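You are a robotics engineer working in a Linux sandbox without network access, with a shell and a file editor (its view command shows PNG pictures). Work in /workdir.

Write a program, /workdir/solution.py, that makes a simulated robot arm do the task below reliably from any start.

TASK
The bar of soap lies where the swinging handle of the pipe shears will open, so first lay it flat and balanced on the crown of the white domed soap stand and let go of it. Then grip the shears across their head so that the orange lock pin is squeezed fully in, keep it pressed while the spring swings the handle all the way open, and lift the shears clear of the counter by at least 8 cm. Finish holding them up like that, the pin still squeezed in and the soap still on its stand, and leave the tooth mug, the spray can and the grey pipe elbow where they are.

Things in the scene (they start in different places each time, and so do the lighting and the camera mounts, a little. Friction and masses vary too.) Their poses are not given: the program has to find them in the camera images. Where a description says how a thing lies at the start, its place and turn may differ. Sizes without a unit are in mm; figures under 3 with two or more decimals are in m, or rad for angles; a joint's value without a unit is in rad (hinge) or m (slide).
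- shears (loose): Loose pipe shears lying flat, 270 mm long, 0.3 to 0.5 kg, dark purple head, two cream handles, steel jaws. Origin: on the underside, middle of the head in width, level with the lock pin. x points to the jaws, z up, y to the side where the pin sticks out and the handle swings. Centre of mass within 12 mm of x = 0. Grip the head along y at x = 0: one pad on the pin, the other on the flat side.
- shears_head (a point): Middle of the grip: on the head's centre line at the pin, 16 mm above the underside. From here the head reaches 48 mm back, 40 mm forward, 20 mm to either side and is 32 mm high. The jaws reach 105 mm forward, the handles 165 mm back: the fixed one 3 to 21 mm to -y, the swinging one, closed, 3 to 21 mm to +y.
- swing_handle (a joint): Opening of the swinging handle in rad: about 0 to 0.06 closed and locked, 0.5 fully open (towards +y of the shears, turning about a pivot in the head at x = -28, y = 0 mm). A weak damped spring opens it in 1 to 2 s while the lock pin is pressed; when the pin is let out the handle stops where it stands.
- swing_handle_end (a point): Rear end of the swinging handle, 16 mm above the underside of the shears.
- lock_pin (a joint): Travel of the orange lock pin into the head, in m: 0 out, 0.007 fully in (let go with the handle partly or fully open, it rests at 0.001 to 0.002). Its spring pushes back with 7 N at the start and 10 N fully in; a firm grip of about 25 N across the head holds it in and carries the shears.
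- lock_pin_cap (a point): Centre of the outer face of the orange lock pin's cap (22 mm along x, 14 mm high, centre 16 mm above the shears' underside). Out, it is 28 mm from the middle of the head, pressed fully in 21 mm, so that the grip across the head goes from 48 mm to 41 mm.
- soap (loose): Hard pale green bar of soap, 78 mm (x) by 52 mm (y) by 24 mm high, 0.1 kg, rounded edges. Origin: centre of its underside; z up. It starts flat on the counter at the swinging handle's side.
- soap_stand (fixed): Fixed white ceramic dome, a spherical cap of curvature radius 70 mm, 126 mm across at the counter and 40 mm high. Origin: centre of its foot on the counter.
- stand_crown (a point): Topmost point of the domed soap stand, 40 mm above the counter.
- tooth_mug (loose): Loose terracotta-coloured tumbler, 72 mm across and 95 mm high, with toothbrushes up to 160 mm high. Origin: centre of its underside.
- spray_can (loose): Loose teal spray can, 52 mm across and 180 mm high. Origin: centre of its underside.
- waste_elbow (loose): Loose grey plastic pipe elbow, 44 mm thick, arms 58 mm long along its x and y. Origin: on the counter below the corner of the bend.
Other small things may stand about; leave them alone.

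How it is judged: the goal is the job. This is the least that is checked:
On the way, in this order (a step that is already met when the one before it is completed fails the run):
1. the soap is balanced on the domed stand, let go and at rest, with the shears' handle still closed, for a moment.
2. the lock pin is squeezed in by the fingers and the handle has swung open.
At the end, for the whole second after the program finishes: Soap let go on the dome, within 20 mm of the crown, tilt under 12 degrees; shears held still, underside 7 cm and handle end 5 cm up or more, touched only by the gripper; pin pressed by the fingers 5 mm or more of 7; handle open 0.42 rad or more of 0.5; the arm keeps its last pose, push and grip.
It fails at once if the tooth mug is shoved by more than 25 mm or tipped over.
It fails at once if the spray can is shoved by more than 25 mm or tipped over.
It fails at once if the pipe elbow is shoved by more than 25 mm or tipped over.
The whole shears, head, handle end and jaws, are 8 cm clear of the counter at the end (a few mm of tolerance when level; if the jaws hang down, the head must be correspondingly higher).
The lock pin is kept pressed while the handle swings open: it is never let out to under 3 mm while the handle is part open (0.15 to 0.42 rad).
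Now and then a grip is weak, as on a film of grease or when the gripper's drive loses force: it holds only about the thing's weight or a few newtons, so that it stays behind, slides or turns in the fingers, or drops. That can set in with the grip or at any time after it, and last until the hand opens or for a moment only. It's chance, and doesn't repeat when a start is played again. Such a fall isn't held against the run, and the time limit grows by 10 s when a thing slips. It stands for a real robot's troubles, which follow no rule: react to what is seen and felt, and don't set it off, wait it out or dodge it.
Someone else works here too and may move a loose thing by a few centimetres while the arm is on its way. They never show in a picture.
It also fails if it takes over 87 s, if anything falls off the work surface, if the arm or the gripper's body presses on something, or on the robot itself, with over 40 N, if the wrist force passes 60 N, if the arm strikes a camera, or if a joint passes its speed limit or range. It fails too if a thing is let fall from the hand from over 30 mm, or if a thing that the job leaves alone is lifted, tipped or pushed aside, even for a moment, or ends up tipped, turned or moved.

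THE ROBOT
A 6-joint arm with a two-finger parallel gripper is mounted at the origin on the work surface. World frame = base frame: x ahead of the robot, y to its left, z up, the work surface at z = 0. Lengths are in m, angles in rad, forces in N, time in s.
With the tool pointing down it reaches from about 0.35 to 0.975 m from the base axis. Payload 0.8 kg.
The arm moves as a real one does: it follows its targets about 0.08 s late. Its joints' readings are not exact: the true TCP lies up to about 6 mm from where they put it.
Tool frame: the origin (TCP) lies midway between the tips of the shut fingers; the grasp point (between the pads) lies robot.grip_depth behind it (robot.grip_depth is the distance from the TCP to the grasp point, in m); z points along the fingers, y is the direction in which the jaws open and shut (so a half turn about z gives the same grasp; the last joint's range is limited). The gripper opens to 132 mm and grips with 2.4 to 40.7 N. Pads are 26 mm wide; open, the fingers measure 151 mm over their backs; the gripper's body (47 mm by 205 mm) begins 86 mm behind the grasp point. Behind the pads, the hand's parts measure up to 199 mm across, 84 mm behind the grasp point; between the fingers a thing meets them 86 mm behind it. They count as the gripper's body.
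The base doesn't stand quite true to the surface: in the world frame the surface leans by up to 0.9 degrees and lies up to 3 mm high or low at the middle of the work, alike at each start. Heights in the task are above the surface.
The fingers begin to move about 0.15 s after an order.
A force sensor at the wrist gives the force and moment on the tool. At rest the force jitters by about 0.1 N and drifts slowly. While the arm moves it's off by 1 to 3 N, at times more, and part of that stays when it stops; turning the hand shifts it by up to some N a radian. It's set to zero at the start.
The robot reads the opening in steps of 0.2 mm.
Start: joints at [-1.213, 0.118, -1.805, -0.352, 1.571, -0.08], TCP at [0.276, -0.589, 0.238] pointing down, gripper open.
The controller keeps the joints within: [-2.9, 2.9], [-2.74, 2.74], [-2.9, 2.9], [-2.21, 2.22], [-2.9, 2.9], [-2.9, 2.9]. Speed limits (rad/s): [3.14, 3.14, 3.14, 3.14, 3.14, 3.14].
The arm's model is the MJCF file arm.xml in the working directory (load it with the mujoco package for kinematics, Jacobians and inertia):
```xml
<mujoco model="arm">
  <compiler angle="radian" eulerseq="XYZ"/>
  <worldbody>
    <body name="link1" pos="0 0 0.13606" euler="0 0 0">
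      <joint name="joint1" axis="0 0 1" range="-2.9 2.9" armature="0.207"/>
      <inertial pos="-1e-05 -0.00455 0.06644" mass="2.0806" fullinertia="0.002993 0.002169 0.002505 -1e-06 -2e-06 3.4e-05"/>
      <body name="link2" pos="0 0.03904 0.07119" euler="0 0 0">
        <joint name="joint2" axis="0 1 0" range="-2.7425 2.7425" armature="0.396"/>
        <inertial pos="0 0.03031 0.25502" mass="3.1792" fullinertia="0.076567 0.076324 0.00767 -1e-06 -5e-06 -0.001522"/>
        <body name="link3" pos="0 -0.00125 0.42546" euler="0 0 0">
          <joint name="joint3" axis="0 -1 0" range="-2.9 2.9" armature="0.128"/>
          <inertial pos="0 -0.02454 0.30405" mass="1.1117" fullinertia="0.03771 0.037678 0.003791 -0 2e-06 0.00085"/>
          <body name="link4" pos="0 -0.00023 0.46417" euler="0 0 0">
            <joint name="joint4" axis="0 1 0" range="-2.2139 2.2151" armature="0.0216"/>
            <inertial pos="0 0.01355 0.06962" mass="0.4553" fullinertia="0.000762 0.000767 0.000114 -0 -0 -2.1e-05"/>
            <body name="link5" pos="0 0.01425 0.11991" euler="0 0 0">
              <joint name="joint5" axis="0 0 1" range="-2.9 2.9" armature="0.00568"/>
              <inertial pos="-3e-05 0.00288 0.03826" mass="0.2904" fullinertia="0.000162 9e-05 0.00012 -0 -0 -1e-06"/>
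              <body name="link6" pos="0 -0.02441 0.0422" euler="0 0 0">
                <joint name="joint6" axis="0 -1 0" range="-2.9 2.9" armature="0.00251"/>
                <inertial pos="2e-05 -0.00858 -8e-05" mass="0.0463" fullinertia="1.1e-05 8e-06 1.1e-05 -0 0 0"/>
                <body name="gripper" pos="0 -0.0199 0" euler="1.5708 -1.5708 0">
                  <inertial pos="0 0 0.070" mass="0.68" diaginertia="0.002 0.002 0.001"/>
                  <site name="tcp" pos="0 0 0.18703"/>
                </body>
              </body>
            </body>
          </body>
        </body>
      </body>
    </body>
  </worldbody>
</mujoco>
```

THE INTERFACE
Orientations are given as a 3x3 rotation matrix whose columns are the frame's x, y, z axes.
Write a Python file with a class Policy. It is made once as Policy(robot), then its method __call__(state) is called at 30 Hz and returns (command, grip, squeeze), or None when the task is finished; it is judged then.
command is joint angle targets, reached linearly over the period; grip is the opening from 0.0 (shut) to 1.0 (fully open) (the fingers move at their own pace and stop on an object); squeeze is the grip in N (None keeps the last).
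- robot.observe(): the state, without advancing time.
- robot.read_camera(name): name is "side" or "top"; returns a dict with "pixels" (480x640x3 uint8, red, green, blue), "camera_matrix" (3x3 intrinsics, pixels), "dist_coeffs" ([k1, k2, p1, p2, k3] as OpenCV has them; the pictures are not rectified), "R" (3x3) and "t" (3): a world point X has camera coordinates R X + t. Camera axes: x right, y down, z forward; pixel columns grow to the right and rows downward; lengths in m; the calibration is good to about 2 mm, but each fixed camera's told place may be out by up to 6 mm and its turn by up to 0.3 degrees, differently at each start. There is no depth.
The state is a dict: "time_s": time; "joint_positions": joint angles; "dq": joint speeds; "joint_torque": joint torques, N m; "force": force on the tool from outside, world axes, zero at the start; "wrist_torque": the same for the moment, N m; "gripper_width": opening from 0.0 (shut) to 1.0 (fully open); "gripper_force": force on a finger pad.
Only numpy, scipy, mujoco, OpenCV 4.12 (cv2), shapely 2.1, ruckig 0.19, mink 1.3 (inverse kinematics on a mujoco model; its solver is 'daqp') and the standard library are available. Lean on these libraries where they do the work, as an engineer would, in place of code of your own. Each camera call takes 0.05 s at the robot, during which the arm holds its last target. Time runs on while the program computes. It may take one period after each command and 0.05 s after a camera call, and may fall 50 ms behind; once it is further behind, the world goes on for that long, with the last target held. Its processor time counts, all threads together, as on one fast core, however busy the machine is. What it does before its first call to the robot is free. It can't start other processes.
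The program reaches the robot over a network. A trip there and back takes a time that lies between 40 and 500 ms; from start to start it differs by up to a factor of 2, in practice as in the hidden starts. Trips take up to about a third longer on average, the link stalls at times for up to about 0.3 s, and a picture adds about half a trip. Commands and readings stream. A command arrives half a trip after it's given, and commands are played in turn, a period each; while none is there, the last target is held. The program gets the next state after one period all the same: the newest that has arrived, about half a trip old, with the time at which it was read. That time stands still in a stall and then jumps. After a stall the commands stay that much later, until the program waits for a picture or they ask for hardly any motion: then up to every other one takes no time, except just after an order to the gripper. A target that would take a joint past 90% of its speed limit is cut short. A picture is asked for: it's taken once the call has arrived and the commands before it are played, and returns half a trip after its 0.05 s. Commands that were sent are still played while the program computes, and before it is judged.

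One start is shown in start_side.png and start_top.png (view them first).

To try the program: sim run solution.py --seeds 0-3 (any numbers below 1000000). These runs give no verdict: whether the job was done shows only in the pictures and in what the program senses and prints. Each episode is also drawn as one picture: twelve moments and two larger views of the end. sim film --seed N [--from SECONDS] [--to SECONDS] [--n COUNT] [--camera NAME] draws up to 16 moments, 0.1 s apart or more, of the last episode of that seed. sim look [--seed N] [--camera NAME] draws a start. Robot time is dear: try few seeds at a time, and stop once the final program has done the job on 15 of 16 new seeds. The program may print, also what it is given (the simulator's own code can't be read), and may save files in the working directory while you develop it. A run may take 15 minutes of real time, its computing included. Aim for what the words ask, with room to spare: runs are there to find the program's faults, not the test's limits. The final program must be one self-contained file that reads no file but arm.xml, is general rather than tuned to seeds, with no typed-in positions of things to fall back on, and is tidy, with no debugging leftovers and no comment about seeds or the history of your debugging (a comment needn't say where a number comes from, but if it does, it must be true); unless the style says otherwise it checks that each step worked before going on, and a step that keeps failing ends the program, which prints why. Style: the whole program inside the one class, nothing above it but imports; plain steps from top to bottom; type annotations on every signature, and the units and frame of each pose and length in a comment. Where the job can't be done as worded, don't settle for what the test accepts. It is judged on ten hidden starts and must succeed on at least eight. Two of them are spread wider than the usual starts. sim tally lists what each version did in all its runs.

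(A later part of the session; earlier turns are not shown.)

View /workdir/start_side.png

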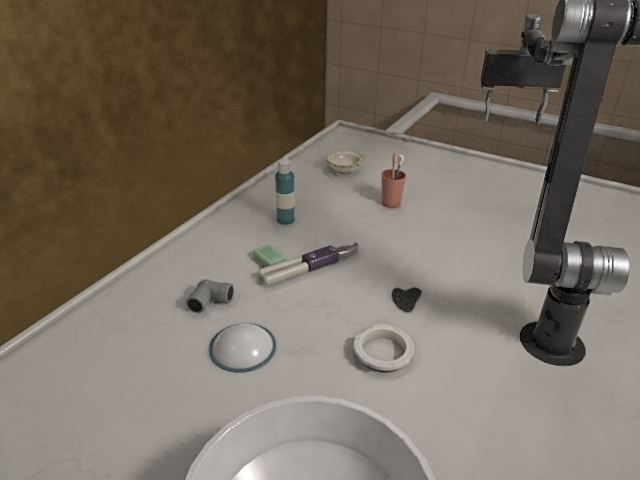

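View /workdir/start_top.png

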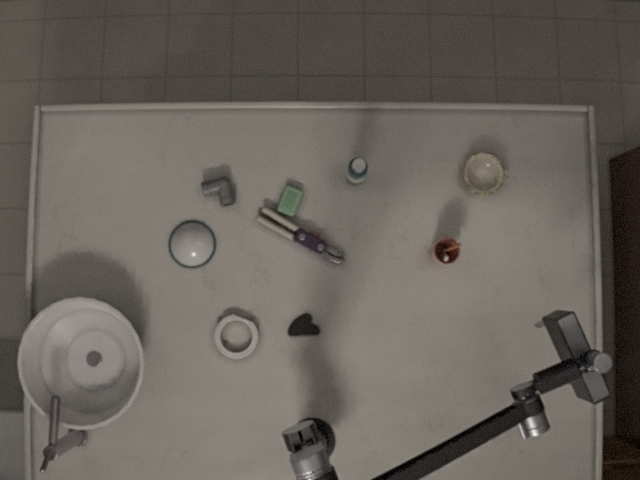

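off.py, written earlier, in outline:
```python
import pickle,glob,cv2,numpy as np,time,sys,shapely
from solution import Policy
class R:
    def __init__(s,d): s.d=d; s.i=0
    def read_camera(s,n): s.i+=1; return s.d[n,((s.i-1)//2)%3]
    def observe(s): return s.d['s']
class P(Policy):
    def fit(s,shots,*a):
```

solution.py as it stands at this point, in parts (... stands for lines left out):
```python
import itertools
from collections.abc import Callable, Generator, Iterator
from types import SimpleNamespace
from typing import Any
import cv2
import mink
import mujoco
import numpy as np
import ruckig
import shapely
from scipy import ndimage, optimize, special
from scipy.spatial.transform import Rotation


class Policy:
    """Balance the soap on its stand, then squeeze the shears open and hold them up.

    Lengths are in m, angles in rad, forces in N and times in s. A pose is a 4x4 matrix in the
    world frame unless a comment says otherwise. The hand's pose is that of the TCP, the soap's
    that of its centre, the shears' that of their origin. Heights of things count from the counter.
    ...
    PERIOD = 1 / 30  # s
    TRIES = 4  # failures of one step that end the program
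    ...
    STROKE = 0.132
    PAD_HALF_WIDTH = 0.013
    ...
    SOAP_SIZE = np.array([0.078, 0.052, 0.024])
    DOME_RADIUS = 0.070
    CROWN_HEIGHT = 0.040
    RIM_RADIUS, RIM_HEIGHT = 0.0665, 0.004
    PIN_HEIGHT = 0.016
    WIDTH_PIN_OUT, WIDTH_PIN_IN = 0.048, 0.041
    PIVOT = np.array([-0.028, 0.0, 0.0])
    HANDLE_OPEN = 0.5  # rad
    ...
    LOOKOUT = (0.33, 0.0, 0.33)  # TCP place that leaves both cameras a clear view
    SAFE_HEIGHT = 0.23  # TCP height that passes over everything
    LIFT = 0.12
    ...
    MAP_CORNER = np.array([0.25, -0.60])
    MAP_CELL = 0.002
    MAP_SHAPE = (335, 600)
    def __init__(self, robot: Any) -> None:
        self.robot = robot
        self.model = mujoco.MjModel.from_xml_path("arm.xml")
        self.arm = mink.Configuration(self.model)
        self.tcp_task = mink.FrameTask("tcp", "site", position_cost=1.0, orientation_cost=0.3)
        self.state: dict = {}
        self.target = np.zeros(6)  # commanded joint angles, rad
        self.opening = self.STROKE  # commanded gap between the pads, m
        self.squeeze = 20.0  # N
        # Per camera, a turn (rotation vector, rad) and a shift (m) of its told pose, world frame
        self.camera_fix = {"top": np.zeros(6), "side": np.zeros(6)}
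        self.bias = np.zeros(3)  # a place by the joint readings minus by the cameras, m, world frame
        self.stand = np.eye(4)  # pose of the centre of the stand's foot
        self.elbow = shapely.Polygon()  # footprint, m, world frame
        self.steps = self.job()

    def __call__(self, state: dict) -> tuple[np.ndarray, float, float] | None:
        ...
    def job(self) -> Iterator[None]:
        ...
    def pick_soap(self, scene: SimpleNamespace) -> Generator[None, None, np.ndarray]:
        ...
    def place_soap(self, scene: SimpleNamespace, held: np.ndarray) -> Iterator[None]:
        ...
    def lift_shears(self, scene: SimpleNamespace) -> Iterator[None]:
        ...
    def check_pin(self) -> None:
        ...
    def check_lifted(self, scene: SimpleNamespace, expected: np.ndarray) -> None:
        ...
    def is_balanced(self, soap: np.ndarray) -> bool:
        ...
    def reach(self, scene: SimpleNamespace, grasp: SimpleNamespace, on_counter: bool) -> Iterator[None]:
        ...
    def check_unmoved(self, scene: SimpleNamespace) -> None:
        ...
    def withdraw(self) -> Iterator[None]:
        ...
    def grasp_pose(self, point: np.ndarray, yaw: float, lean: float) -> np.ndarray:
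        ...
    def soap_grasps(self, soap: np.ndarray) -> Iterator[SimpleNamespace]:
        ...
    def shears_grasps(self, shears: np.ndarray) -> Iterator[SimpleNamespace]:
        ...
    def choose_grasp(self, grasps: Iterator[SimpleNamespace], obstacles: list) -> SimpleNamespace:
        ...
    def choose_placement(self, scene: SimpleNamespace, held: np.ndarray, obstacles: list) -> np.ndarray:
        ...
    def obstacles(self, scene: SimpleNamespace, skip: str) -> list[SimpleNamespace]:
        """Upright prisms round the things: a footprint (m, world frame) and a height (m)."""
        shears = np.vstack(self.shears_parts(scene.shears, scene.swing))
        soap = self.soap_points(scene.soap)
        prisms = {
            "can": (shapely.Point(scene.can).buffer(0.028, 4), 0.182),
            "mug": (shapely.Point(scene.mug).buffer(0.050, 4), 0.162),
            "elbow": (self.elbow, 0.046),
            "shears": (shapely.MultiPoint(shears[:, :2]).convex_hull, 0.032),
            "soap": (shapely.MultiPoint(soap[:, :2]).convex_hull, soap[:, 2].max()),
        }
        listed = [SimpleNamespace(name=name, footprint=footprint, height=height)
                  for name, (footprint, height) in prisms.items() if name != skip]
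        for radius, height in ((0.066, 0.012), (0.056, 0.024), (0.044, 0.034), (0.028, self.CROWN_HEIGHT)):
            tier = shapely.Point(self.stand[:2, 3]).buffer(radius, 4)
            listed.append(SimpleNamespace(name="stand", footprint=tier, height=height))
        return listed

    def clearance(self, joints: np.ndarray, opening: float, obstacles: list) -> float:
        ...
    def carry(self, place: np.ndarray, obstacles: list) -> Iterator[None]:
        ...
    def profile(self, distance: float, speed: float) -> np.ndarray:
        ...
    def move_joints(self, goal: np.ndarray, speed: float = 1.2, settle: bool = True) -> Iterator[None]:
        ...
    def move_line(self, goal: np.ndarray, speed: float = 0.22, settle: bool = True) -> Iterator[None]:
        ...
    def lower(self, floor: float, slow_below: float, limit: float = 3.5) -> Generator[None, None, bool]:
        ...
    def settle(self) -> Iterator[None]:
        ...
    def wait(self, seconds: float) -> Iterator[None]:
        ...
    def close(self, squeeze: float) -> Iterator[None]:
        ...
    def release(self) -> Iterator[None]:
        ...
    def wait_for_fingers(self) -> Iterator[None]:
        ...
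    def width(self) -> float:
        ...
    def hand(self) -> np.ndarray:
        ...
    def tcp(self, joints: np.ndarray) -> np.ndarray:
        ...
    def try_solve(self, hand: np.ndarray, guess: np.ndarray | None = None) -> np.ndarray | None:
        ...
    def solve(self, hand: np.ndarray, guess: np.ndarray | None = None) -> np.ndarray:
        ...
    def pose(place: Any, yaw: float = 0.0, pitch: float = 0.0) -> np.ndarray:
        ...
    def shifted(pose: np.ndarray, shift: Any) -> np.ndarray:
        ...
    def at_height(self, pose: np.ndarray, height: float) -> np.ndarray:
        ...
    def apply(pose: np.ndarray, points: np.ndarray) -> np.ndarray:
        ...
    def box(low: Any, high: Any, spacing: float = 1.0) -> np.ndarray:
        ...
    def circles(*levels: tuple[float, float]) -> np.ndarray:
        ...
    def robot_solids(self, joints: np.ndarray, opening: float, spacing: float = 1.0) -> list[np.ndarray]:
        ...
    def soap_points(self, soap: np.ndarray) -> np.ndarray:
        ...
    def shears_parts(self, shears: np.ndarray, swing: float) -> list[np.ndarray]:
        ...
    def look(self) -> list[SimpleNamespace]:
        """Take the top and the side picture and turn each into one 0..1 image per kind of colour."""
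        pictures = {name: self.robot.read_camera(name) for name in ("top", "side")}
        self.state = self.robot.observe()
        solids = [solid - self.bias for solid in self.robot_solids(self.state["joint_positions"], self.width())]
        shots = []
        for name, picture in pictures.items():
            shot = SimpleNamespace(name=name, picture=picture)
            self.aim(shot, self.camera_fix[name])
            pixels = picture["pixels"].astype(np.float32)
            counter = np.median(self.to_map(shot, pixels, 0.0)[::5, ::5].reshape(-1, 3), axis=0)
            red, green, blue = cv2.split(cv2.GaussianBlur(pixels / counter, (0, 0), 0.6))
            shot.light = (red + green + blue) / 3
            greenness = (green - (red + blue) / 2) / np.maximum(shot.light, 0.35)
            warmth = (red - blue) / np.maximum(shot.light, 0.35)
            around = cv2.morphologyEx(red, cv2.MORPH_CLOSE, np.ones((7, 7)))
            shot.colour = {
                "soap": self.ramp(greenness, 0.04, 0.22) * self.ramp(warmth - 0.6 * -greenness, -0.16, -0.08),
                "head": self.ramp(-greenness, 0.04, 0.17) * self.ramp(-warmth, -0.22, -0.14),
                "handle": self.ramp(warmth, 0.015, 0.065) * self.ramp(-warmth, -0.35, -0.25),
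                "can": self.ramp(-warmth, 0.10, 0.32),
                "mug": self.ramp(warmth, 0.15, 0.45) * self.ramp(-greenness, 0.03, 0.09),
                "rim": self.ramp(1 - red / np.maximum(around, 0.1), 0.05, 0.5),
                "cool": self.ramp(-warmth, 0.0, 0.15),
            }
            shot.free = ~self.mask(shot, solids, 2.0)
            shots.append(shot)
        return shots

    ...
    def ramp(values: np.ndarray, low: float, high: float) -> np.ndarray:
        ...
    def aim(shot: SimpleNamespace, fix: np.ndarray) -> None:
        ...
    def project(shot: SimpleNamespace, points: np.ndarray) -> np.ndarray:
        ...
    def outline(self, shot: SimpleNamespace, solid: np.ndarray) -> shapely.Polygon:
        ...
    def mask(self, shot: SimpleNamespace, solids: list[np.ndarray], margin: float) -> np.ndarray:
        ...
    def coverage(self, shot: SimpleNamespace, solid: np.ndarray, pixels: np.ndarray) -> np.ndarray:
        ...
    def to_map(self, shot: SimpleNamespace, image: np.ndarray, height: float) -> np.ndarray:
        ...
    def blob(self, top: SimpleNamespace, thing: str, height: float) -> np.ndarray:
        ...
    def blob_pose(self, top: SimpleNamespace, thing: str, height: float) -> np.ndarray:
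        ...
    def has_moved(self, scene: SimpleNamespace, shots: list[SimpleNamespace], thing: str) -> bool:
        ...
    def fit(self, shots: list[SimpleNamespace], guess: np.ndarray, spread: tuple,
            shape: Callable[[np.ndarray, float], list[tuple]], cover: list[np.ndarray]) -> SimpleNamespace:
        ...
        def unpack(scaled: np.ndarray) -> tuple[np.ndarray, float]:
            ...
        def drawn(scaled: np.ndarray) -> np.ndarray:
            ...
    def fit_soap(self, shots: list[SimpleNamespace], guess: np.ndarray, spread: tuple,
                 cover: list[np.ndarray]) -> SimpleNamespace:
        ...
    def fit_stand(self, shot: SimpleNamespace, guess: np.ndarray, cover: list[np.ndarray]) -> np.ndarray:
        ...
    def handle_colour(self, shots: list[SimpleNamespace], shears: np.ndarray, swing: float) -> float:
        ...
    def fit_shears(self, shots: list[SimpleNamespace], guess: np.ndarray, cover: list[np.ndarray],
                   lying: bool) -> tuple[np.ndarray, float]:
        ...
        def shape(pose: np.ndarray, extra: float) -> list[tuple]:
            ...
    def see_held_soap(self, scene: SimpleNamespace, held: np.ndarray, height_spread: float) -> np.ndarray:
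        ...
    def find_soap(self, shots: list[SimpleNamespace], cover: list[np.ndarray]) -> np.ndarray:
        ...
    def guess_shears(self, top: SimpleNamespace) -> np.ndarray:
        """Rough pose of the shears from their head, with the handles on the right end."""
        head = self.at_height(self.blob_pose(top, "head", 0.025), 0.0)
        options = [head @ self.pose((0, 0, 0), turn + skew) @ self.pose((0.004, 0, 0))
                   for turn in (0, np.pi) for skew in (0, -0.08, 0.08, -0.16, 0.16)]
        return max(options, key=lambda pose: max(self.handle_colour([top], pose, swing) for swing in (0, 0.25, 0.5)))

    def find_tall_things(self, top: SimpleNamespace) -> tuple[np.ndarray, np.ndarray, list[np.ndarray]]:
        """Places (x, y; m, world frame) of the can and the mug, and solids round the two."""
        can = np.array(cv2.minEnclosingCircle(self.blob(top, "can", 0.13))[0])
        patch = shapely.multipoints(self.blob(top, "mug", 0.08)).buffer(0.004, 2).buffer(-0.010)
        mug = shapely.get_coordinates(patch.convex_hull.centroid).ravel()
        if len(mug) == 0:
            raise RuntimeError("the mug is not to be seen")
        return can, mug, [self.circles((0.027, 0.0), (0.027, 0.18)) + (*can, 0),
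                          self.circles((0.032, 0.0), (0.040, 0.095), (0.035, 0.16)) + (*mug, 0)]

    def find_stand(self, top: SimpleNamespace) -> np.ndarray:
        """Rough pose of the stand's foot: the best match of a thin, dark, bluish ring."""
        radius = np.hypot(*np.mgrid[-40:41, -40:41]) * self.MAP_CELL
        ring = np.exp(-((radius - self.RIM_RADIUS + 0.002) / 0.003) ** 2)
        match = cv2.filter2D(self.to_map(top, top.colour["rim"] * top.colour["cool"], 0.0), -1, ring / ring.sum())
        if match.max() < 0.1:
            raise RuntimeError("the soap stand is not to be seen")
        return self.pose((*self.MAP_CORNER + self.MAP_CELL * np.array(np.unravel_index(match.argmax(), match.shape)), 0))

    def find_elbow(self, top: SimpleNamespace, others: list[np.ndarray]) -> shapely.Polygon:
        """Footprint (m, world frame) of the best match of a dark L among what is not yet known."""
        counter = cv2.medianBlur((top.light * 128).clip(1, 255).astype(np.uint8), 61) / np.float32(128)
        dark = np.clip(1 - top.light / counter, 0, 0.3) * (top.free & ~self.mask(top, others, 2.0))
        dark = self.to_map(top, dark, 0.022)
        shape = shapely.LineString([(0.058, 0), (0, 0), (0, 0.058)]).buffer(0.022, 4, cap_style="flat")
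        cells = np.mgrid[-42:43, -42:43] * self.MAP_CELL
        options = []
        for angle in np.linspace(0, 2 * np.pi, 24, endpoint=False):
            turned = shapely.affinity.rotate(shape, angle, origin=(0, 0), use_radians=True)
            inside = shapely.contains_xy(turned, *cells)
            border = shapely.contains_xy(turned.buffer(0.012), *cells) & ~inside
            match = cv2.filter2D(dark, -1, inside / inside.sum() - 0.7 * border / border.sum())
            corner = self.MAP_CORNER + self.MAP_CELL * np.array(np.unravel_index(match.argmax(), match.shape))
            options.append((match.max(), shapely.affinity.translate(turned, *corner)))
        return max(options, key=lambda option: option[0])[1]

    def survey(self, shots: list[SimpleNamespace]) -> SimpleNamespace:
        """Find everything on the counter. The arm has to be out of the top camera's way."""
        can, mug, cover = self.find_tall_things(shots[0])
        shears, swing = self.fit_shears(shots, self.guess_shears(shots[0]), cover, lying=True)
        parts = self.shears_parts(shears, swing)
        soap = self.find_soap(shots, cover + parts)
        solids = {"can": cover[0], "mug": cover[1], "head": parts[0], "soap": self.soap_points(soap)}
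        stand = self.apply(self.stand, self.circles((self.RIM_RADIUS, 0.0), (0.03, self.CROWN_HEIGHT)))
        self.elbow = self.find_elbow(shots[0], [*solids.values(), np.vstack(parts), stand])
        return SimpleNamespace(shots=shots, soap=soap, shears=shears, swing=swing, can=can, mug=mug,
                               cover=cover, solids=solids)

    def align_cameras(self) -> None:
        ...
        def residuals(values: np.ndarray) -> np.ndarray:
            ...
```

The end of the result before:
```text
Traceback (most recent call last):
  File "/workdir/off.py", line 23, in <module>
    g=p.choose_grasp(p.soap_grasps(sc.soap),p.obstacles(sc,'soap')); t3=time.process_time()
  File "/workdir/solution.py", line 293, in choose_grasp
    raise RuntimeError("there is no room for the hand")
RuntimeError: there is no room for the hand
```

```bash
cd /workdir; cat > dbg.py <<'E'
from off import *
np.set_printoptions(precision=3)
d=pickle.load(open('data/p00.pkl','rb')); p=P(R(d)); p.rec=[]; p.state=d['s']
p.align_cameras(); sc=p.survey(p.look()); print(sc.soap,sc.shears,sc.can,sc.mug,p.stand,p.elbow.centroid,[r[1].overlap for r in p.rec])
g=min(p.soap_grasps(sc.soap),key=lambda g:g.cost); print(g); q=p.try_solve(g.pose); print(q)
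for o in p.obstacles(sc,'soap'): print(o.name,p.clearance(q,.09,[o]))
E
python dbg.py
```

```text
[[ 0.971 -0.164  0.175  0.543]
 [ 0.238  0.561 -0.793  0.007]
 [ 0.032  0.812  0.583  0.013]
 [ 0.     0.     0.     1.   ]] [[ 0.221  0.975  0.     0.497]
 [-0.975  0.221  0.    -0.122]
 [ 0.     0.     1.     0.   ]
 [ 0.     0.     0.     1.   ]] [ 0.669 -0.201] [0.594 0.323] [[ 1.     0.     0.     0.526]
 [ 0.     1.     0.    -0.343]
 [ 0.     0.     1.     0.   ]
 [ 0.     0.     0.     1.   ]] POINT (0.313503551191433 0.028) [np.float64(0.6826609945165418), np.float64(0.6760415085955397), np.float64(0.7738199730613847), np.float64(0.6824620617330589), np.float64(0.6762224947649464), np.float64(0.7739496398625305), np.float64(0.6132086230111344), np.float64(0.7520210948611257), np.float64(0.6746170686487377), np.float64(0.6244539683275524), np.float64(0.7385248200819362), np.float64(0.674812633604171), np.float64(0.7058316364315499), np.float64(0.7158457004945088), np.float64(0.7517237864626019), np.float64(0.785851489738618), np.float64(0.6887867286702428), np.float64(0.7766212591863242), np.float64(0.7444064910497453), np.float64(0.752341042678118), np.float64(0.7555558580980128)]
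namespace(pose=array([[-0.233,  0.971, -0.047,  0.543],
       [ 0.952,  0.238,  0.193,  0.009],
       [ 0.199,  0.   , -0.98 ,  0.005],
       [ 0.   ,  0.   ,  0.   ,  1.   ]]), width=np.float64(0.078), cost=np.float64(0.292237172861496))
[-0.158  0.271 -2.232 -0.854  1.755 -1.976]
can 0.07852029691017087
mug 0.07852029691017087
elbow 0.07852029691017087
shears 0.0
stand 0.07852029691017087
stand 0.07852029691017087
stand 0.07852029691017087
stand 0.07852029691017087
```

```bash
cd /workdir; cat > dbg.py <<'E'
from off import *
rows=[]
for f in ('p00','q272374','q65275','q277708'):
    d=pickle.load(open(f'data/{f}.pkl','rb')); p=P(R(d)); p.rec=[]; p.state=d['s']
    p.align_cameras(); shots=p.look(); sc=p.survey(shots)
    soap=p.fit_soap(shots,p.blob_pose(shots[0],'soap',.012),(.02,.02,0,0,0,.2,0),sc.cover+p.shears_parts(sc.shears,sc.swing)).pose
    t=[]
    for sh in shots:
        for col,so in (('soap',p.soap_points(soap)),('head',sc.solids['head']),('rim',p.apply(p.stand,p.circles((.0665,0),(.0665,.004))))):
            c=p.project(sh,so).mean(0).astype(int); px=np.stack(np.meshgrid(np.arange(-32,32)+c[0],np.arange(-32,32)+c[1]),-1).reshape(-1,2)
            seen=sh.colour[col][px[:,1],px[:,0]].reshape(64,64); m=p.coverage(sh,so,px*1.).reshape(64,64)
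            t.append(np.dstack([sh.colour['handle'][px[:,1],px[:,0]].reshape(64,64),seen,m]))
    rows.append(np.hstack(t))
cv2.imwrite('pics/z.png',cv2.resize(np.vstack(rows)*255,None,fx=4.5,fy=4.5,interpolation=0))
E
python dbg.py
```

View /workdir/pics/z.png

```text
Traceback (most recent call last):
  File "/workdir/dbg.py", line 5, in <module>
    p.align_cameras(); shots=p.look(); sc=p.survey(shots)
    ~~~~~~~~~~~~~~~^^
  File "/workdir/solution.py", line 811, in align_cameras
    _, _, cover = self.find_tall_things(top)
                  ~~~~~~~~~~~~~~~~~~~~~^^^^^
  File "/workdir/solution.py", line 761, in find_tall_things
    can = np.array(cv2.minEnclosingCircle(self.blob(top, "can", 0.13))[0])
                                          ~~~~~~~~~^^^^^^^^^^^^^^^^^^
  File "/workdir/solution.py", line 628, in blob
    raise RuntimeError(f"the {thing} is not to be seen")
RuntimeError: the can is not to be seen
```

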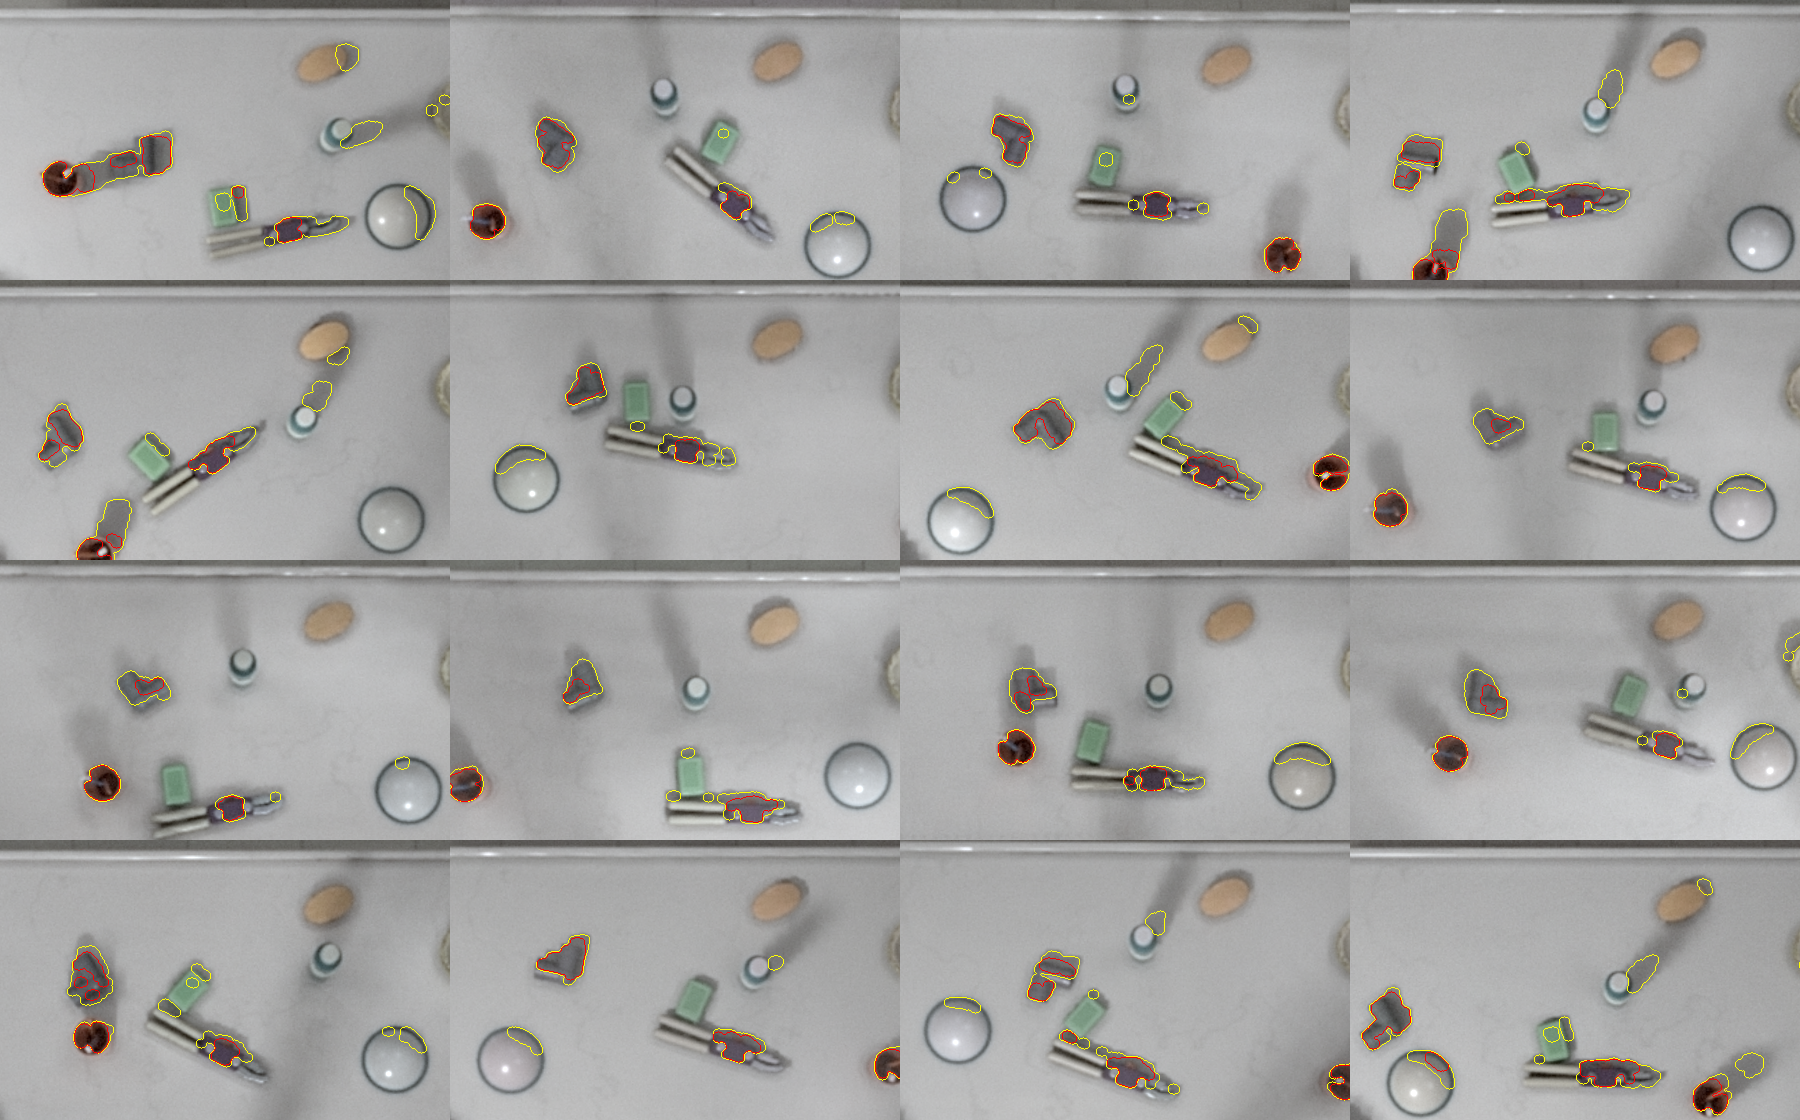

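```bash
cd /workdir; python - <<'E'
s=open('solution.py').read()
a=s.index('    def find_tall_things'); b=s.index('    def find_stand')
s=s[:a]+'''    def map_peak(self, match: np.ndarray) -> np.ndarray:
        """Place (x, y; m, world frame) of the highest value in a map."""
        return self.MAP_CORNER + self.MAP_CELL * np.array(np.unravel_index(match.argmax(), match.shape))

    def find_can(self, shots: list[SimpleNamespace]) -> np.ndarray:
        """Place (x, y; m, world frame) of the can, by the teal band between its label and its cap."""
        top, side = shots
        match = sum(cv2.blur(self.to_map(shot, shot.colour["can"], height), (21, 21))
                    for shot, height in ((top, 0.14), (side, 0.125), (side, 0.025)))
        band = self.circles((0.026, 0.093), (0.026, 0.145), (0.019, 0.153))
        cap = self.circles((0.017, 0.153), (0.017, 0.180))
        found = self.fit(shots, self.pose((*self.map_peak(match), 0)), (0.02, 0.02, 0, 0, 0, 0, 0),
                         lambda pose, _: [("can", [self.apply(pose, band)], [self.apply(pose, cap)])], [])
        if found.overlap < 0.25:
            raise RuntimeError("the can is not to be seen")
        return found.pose[:2, 3]

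    def find_tall_things(self, shots: list[SimpleNamespace]) -> tuple[np.ndarray, np.ndarray, list[np.ndarray]]:
        """Places (x, y; m, world frame) of the can and the mug, and solids round the two."""
        can = self.find_can(shots)
        mug = self.blob(shots[0], "mug", 0.07).mean(axis=0)
        return can, mug, [self.circles((0.027, 0.0), (0.027, 0.18)) + (*can, 0),
                          self.circles((0.032, 0.0), (0.040, 0.095), (0.035, 0.16)) + (*mug, 0)]

'''+s[b:]
s=s.replace("self.find_tall_things(shots[0])","self.find_tall_things(shots)").replace("self.find_tall_things(top)","self.find_tall_things(shots)")
s=s.replace("self.pose((*self.MAP_CORNER + self.MAP_CELL * np.array(np.unravel_index(match.argmax(), match.shape)), 0))","self.pose((*self.map_peak(match), 0))")
a=s.index('    def find_elbow'); b=s.index('    def survey')
s=s[:a]+'''    def find_low_things(self, top: SimpleNamespace, known: list[np.ndarray]) -> shapely.Geometry:
        """Footprints (m, world frame) of the elbow and anything else as dark and as large."""
        counter = cv2.medianBlur((top.light * 128).clip(1, 255).astype(np.uint8), 61) / np.float32(128)
        dark = np.clip(1 - top.light / counter, 0, 0.3) * (top.free & ~self.mask(top, known, 2.0))
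        dark = self.to_map(top, dark, 0.022)
        elbow = shapely.LineString([(0.058, 0), (0, 0), (0, 0.058)]).buffer(0.022, 4, cap_style="flat")
        cells = np.mgrid[-42:43, -42:43] * self.MAP_CELL
        options = []
        for degrees in range(0, 360, 15):
            turned = affinity.rotate(elbow, degrees, origin=(0, 0))
            inside = shapely.contains_xy(turned, *cells)
            border = shapely.contains_xy(turned.buffer(0.012), *cells) & ~inside
            match = cv2.filter2D(dark, -1, inside / inside.sum() - 0.7 * border / border.sum())
            for _ in range(3):
                options.append((match.max(), affinity.translate(turned, *self.map_peak(match))))
                cv2.circle(match, cv2.minMaxLoc(match)[3], 30, 0, cv2.FILLED)
        footprints = shapely.Polygon()
        for score, footprint in sorted(options, key=lambda option: -option[0]):
            if score > 0.12 and not footprint.intersects(footprints):
                footprints = footprints.union(footprint)
                print(round(float(score),2),end=' ')#DBG
        return footprints

'''+s[b:]
s=s.replace("        self.elbow = shapely.Polygon()  # footprint, m, world frame\n","")
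s=s.replace("self.elbow = self.find_elbow(","low = self.find_low_things(").replace("cover=cover, solids=solids)","low=low, cover=cover, solids=solids)").replace('"elbow": (self.elbow, 0.046)','"low things": (scene.low, 0.046)')
s=s.replace("from scipy.spatial.transform import Rotation\n","from scipy.spatial.transform import Rotation\nfrom shapely import affinity\n")
s=s.replace("self.ramp(-warmth, 0.10, 0.32)","self.ramp(-warmth, 0.08, 0.28)")
open('solution.py','w').write(s)
E
python dbg.py
```

View /workdir/pics/z.png

```text
0.24 0.19 0.18 0.17 0.22 0.17 0.16 0.14 0.22 0.16 0.15 0.24 0.18 0.12 
[ WARN:0@4.699] global loadsave.cpp:1063 imwrite_ Unsupported depth image for selected encoder is fallbacked to CV_8U.
```

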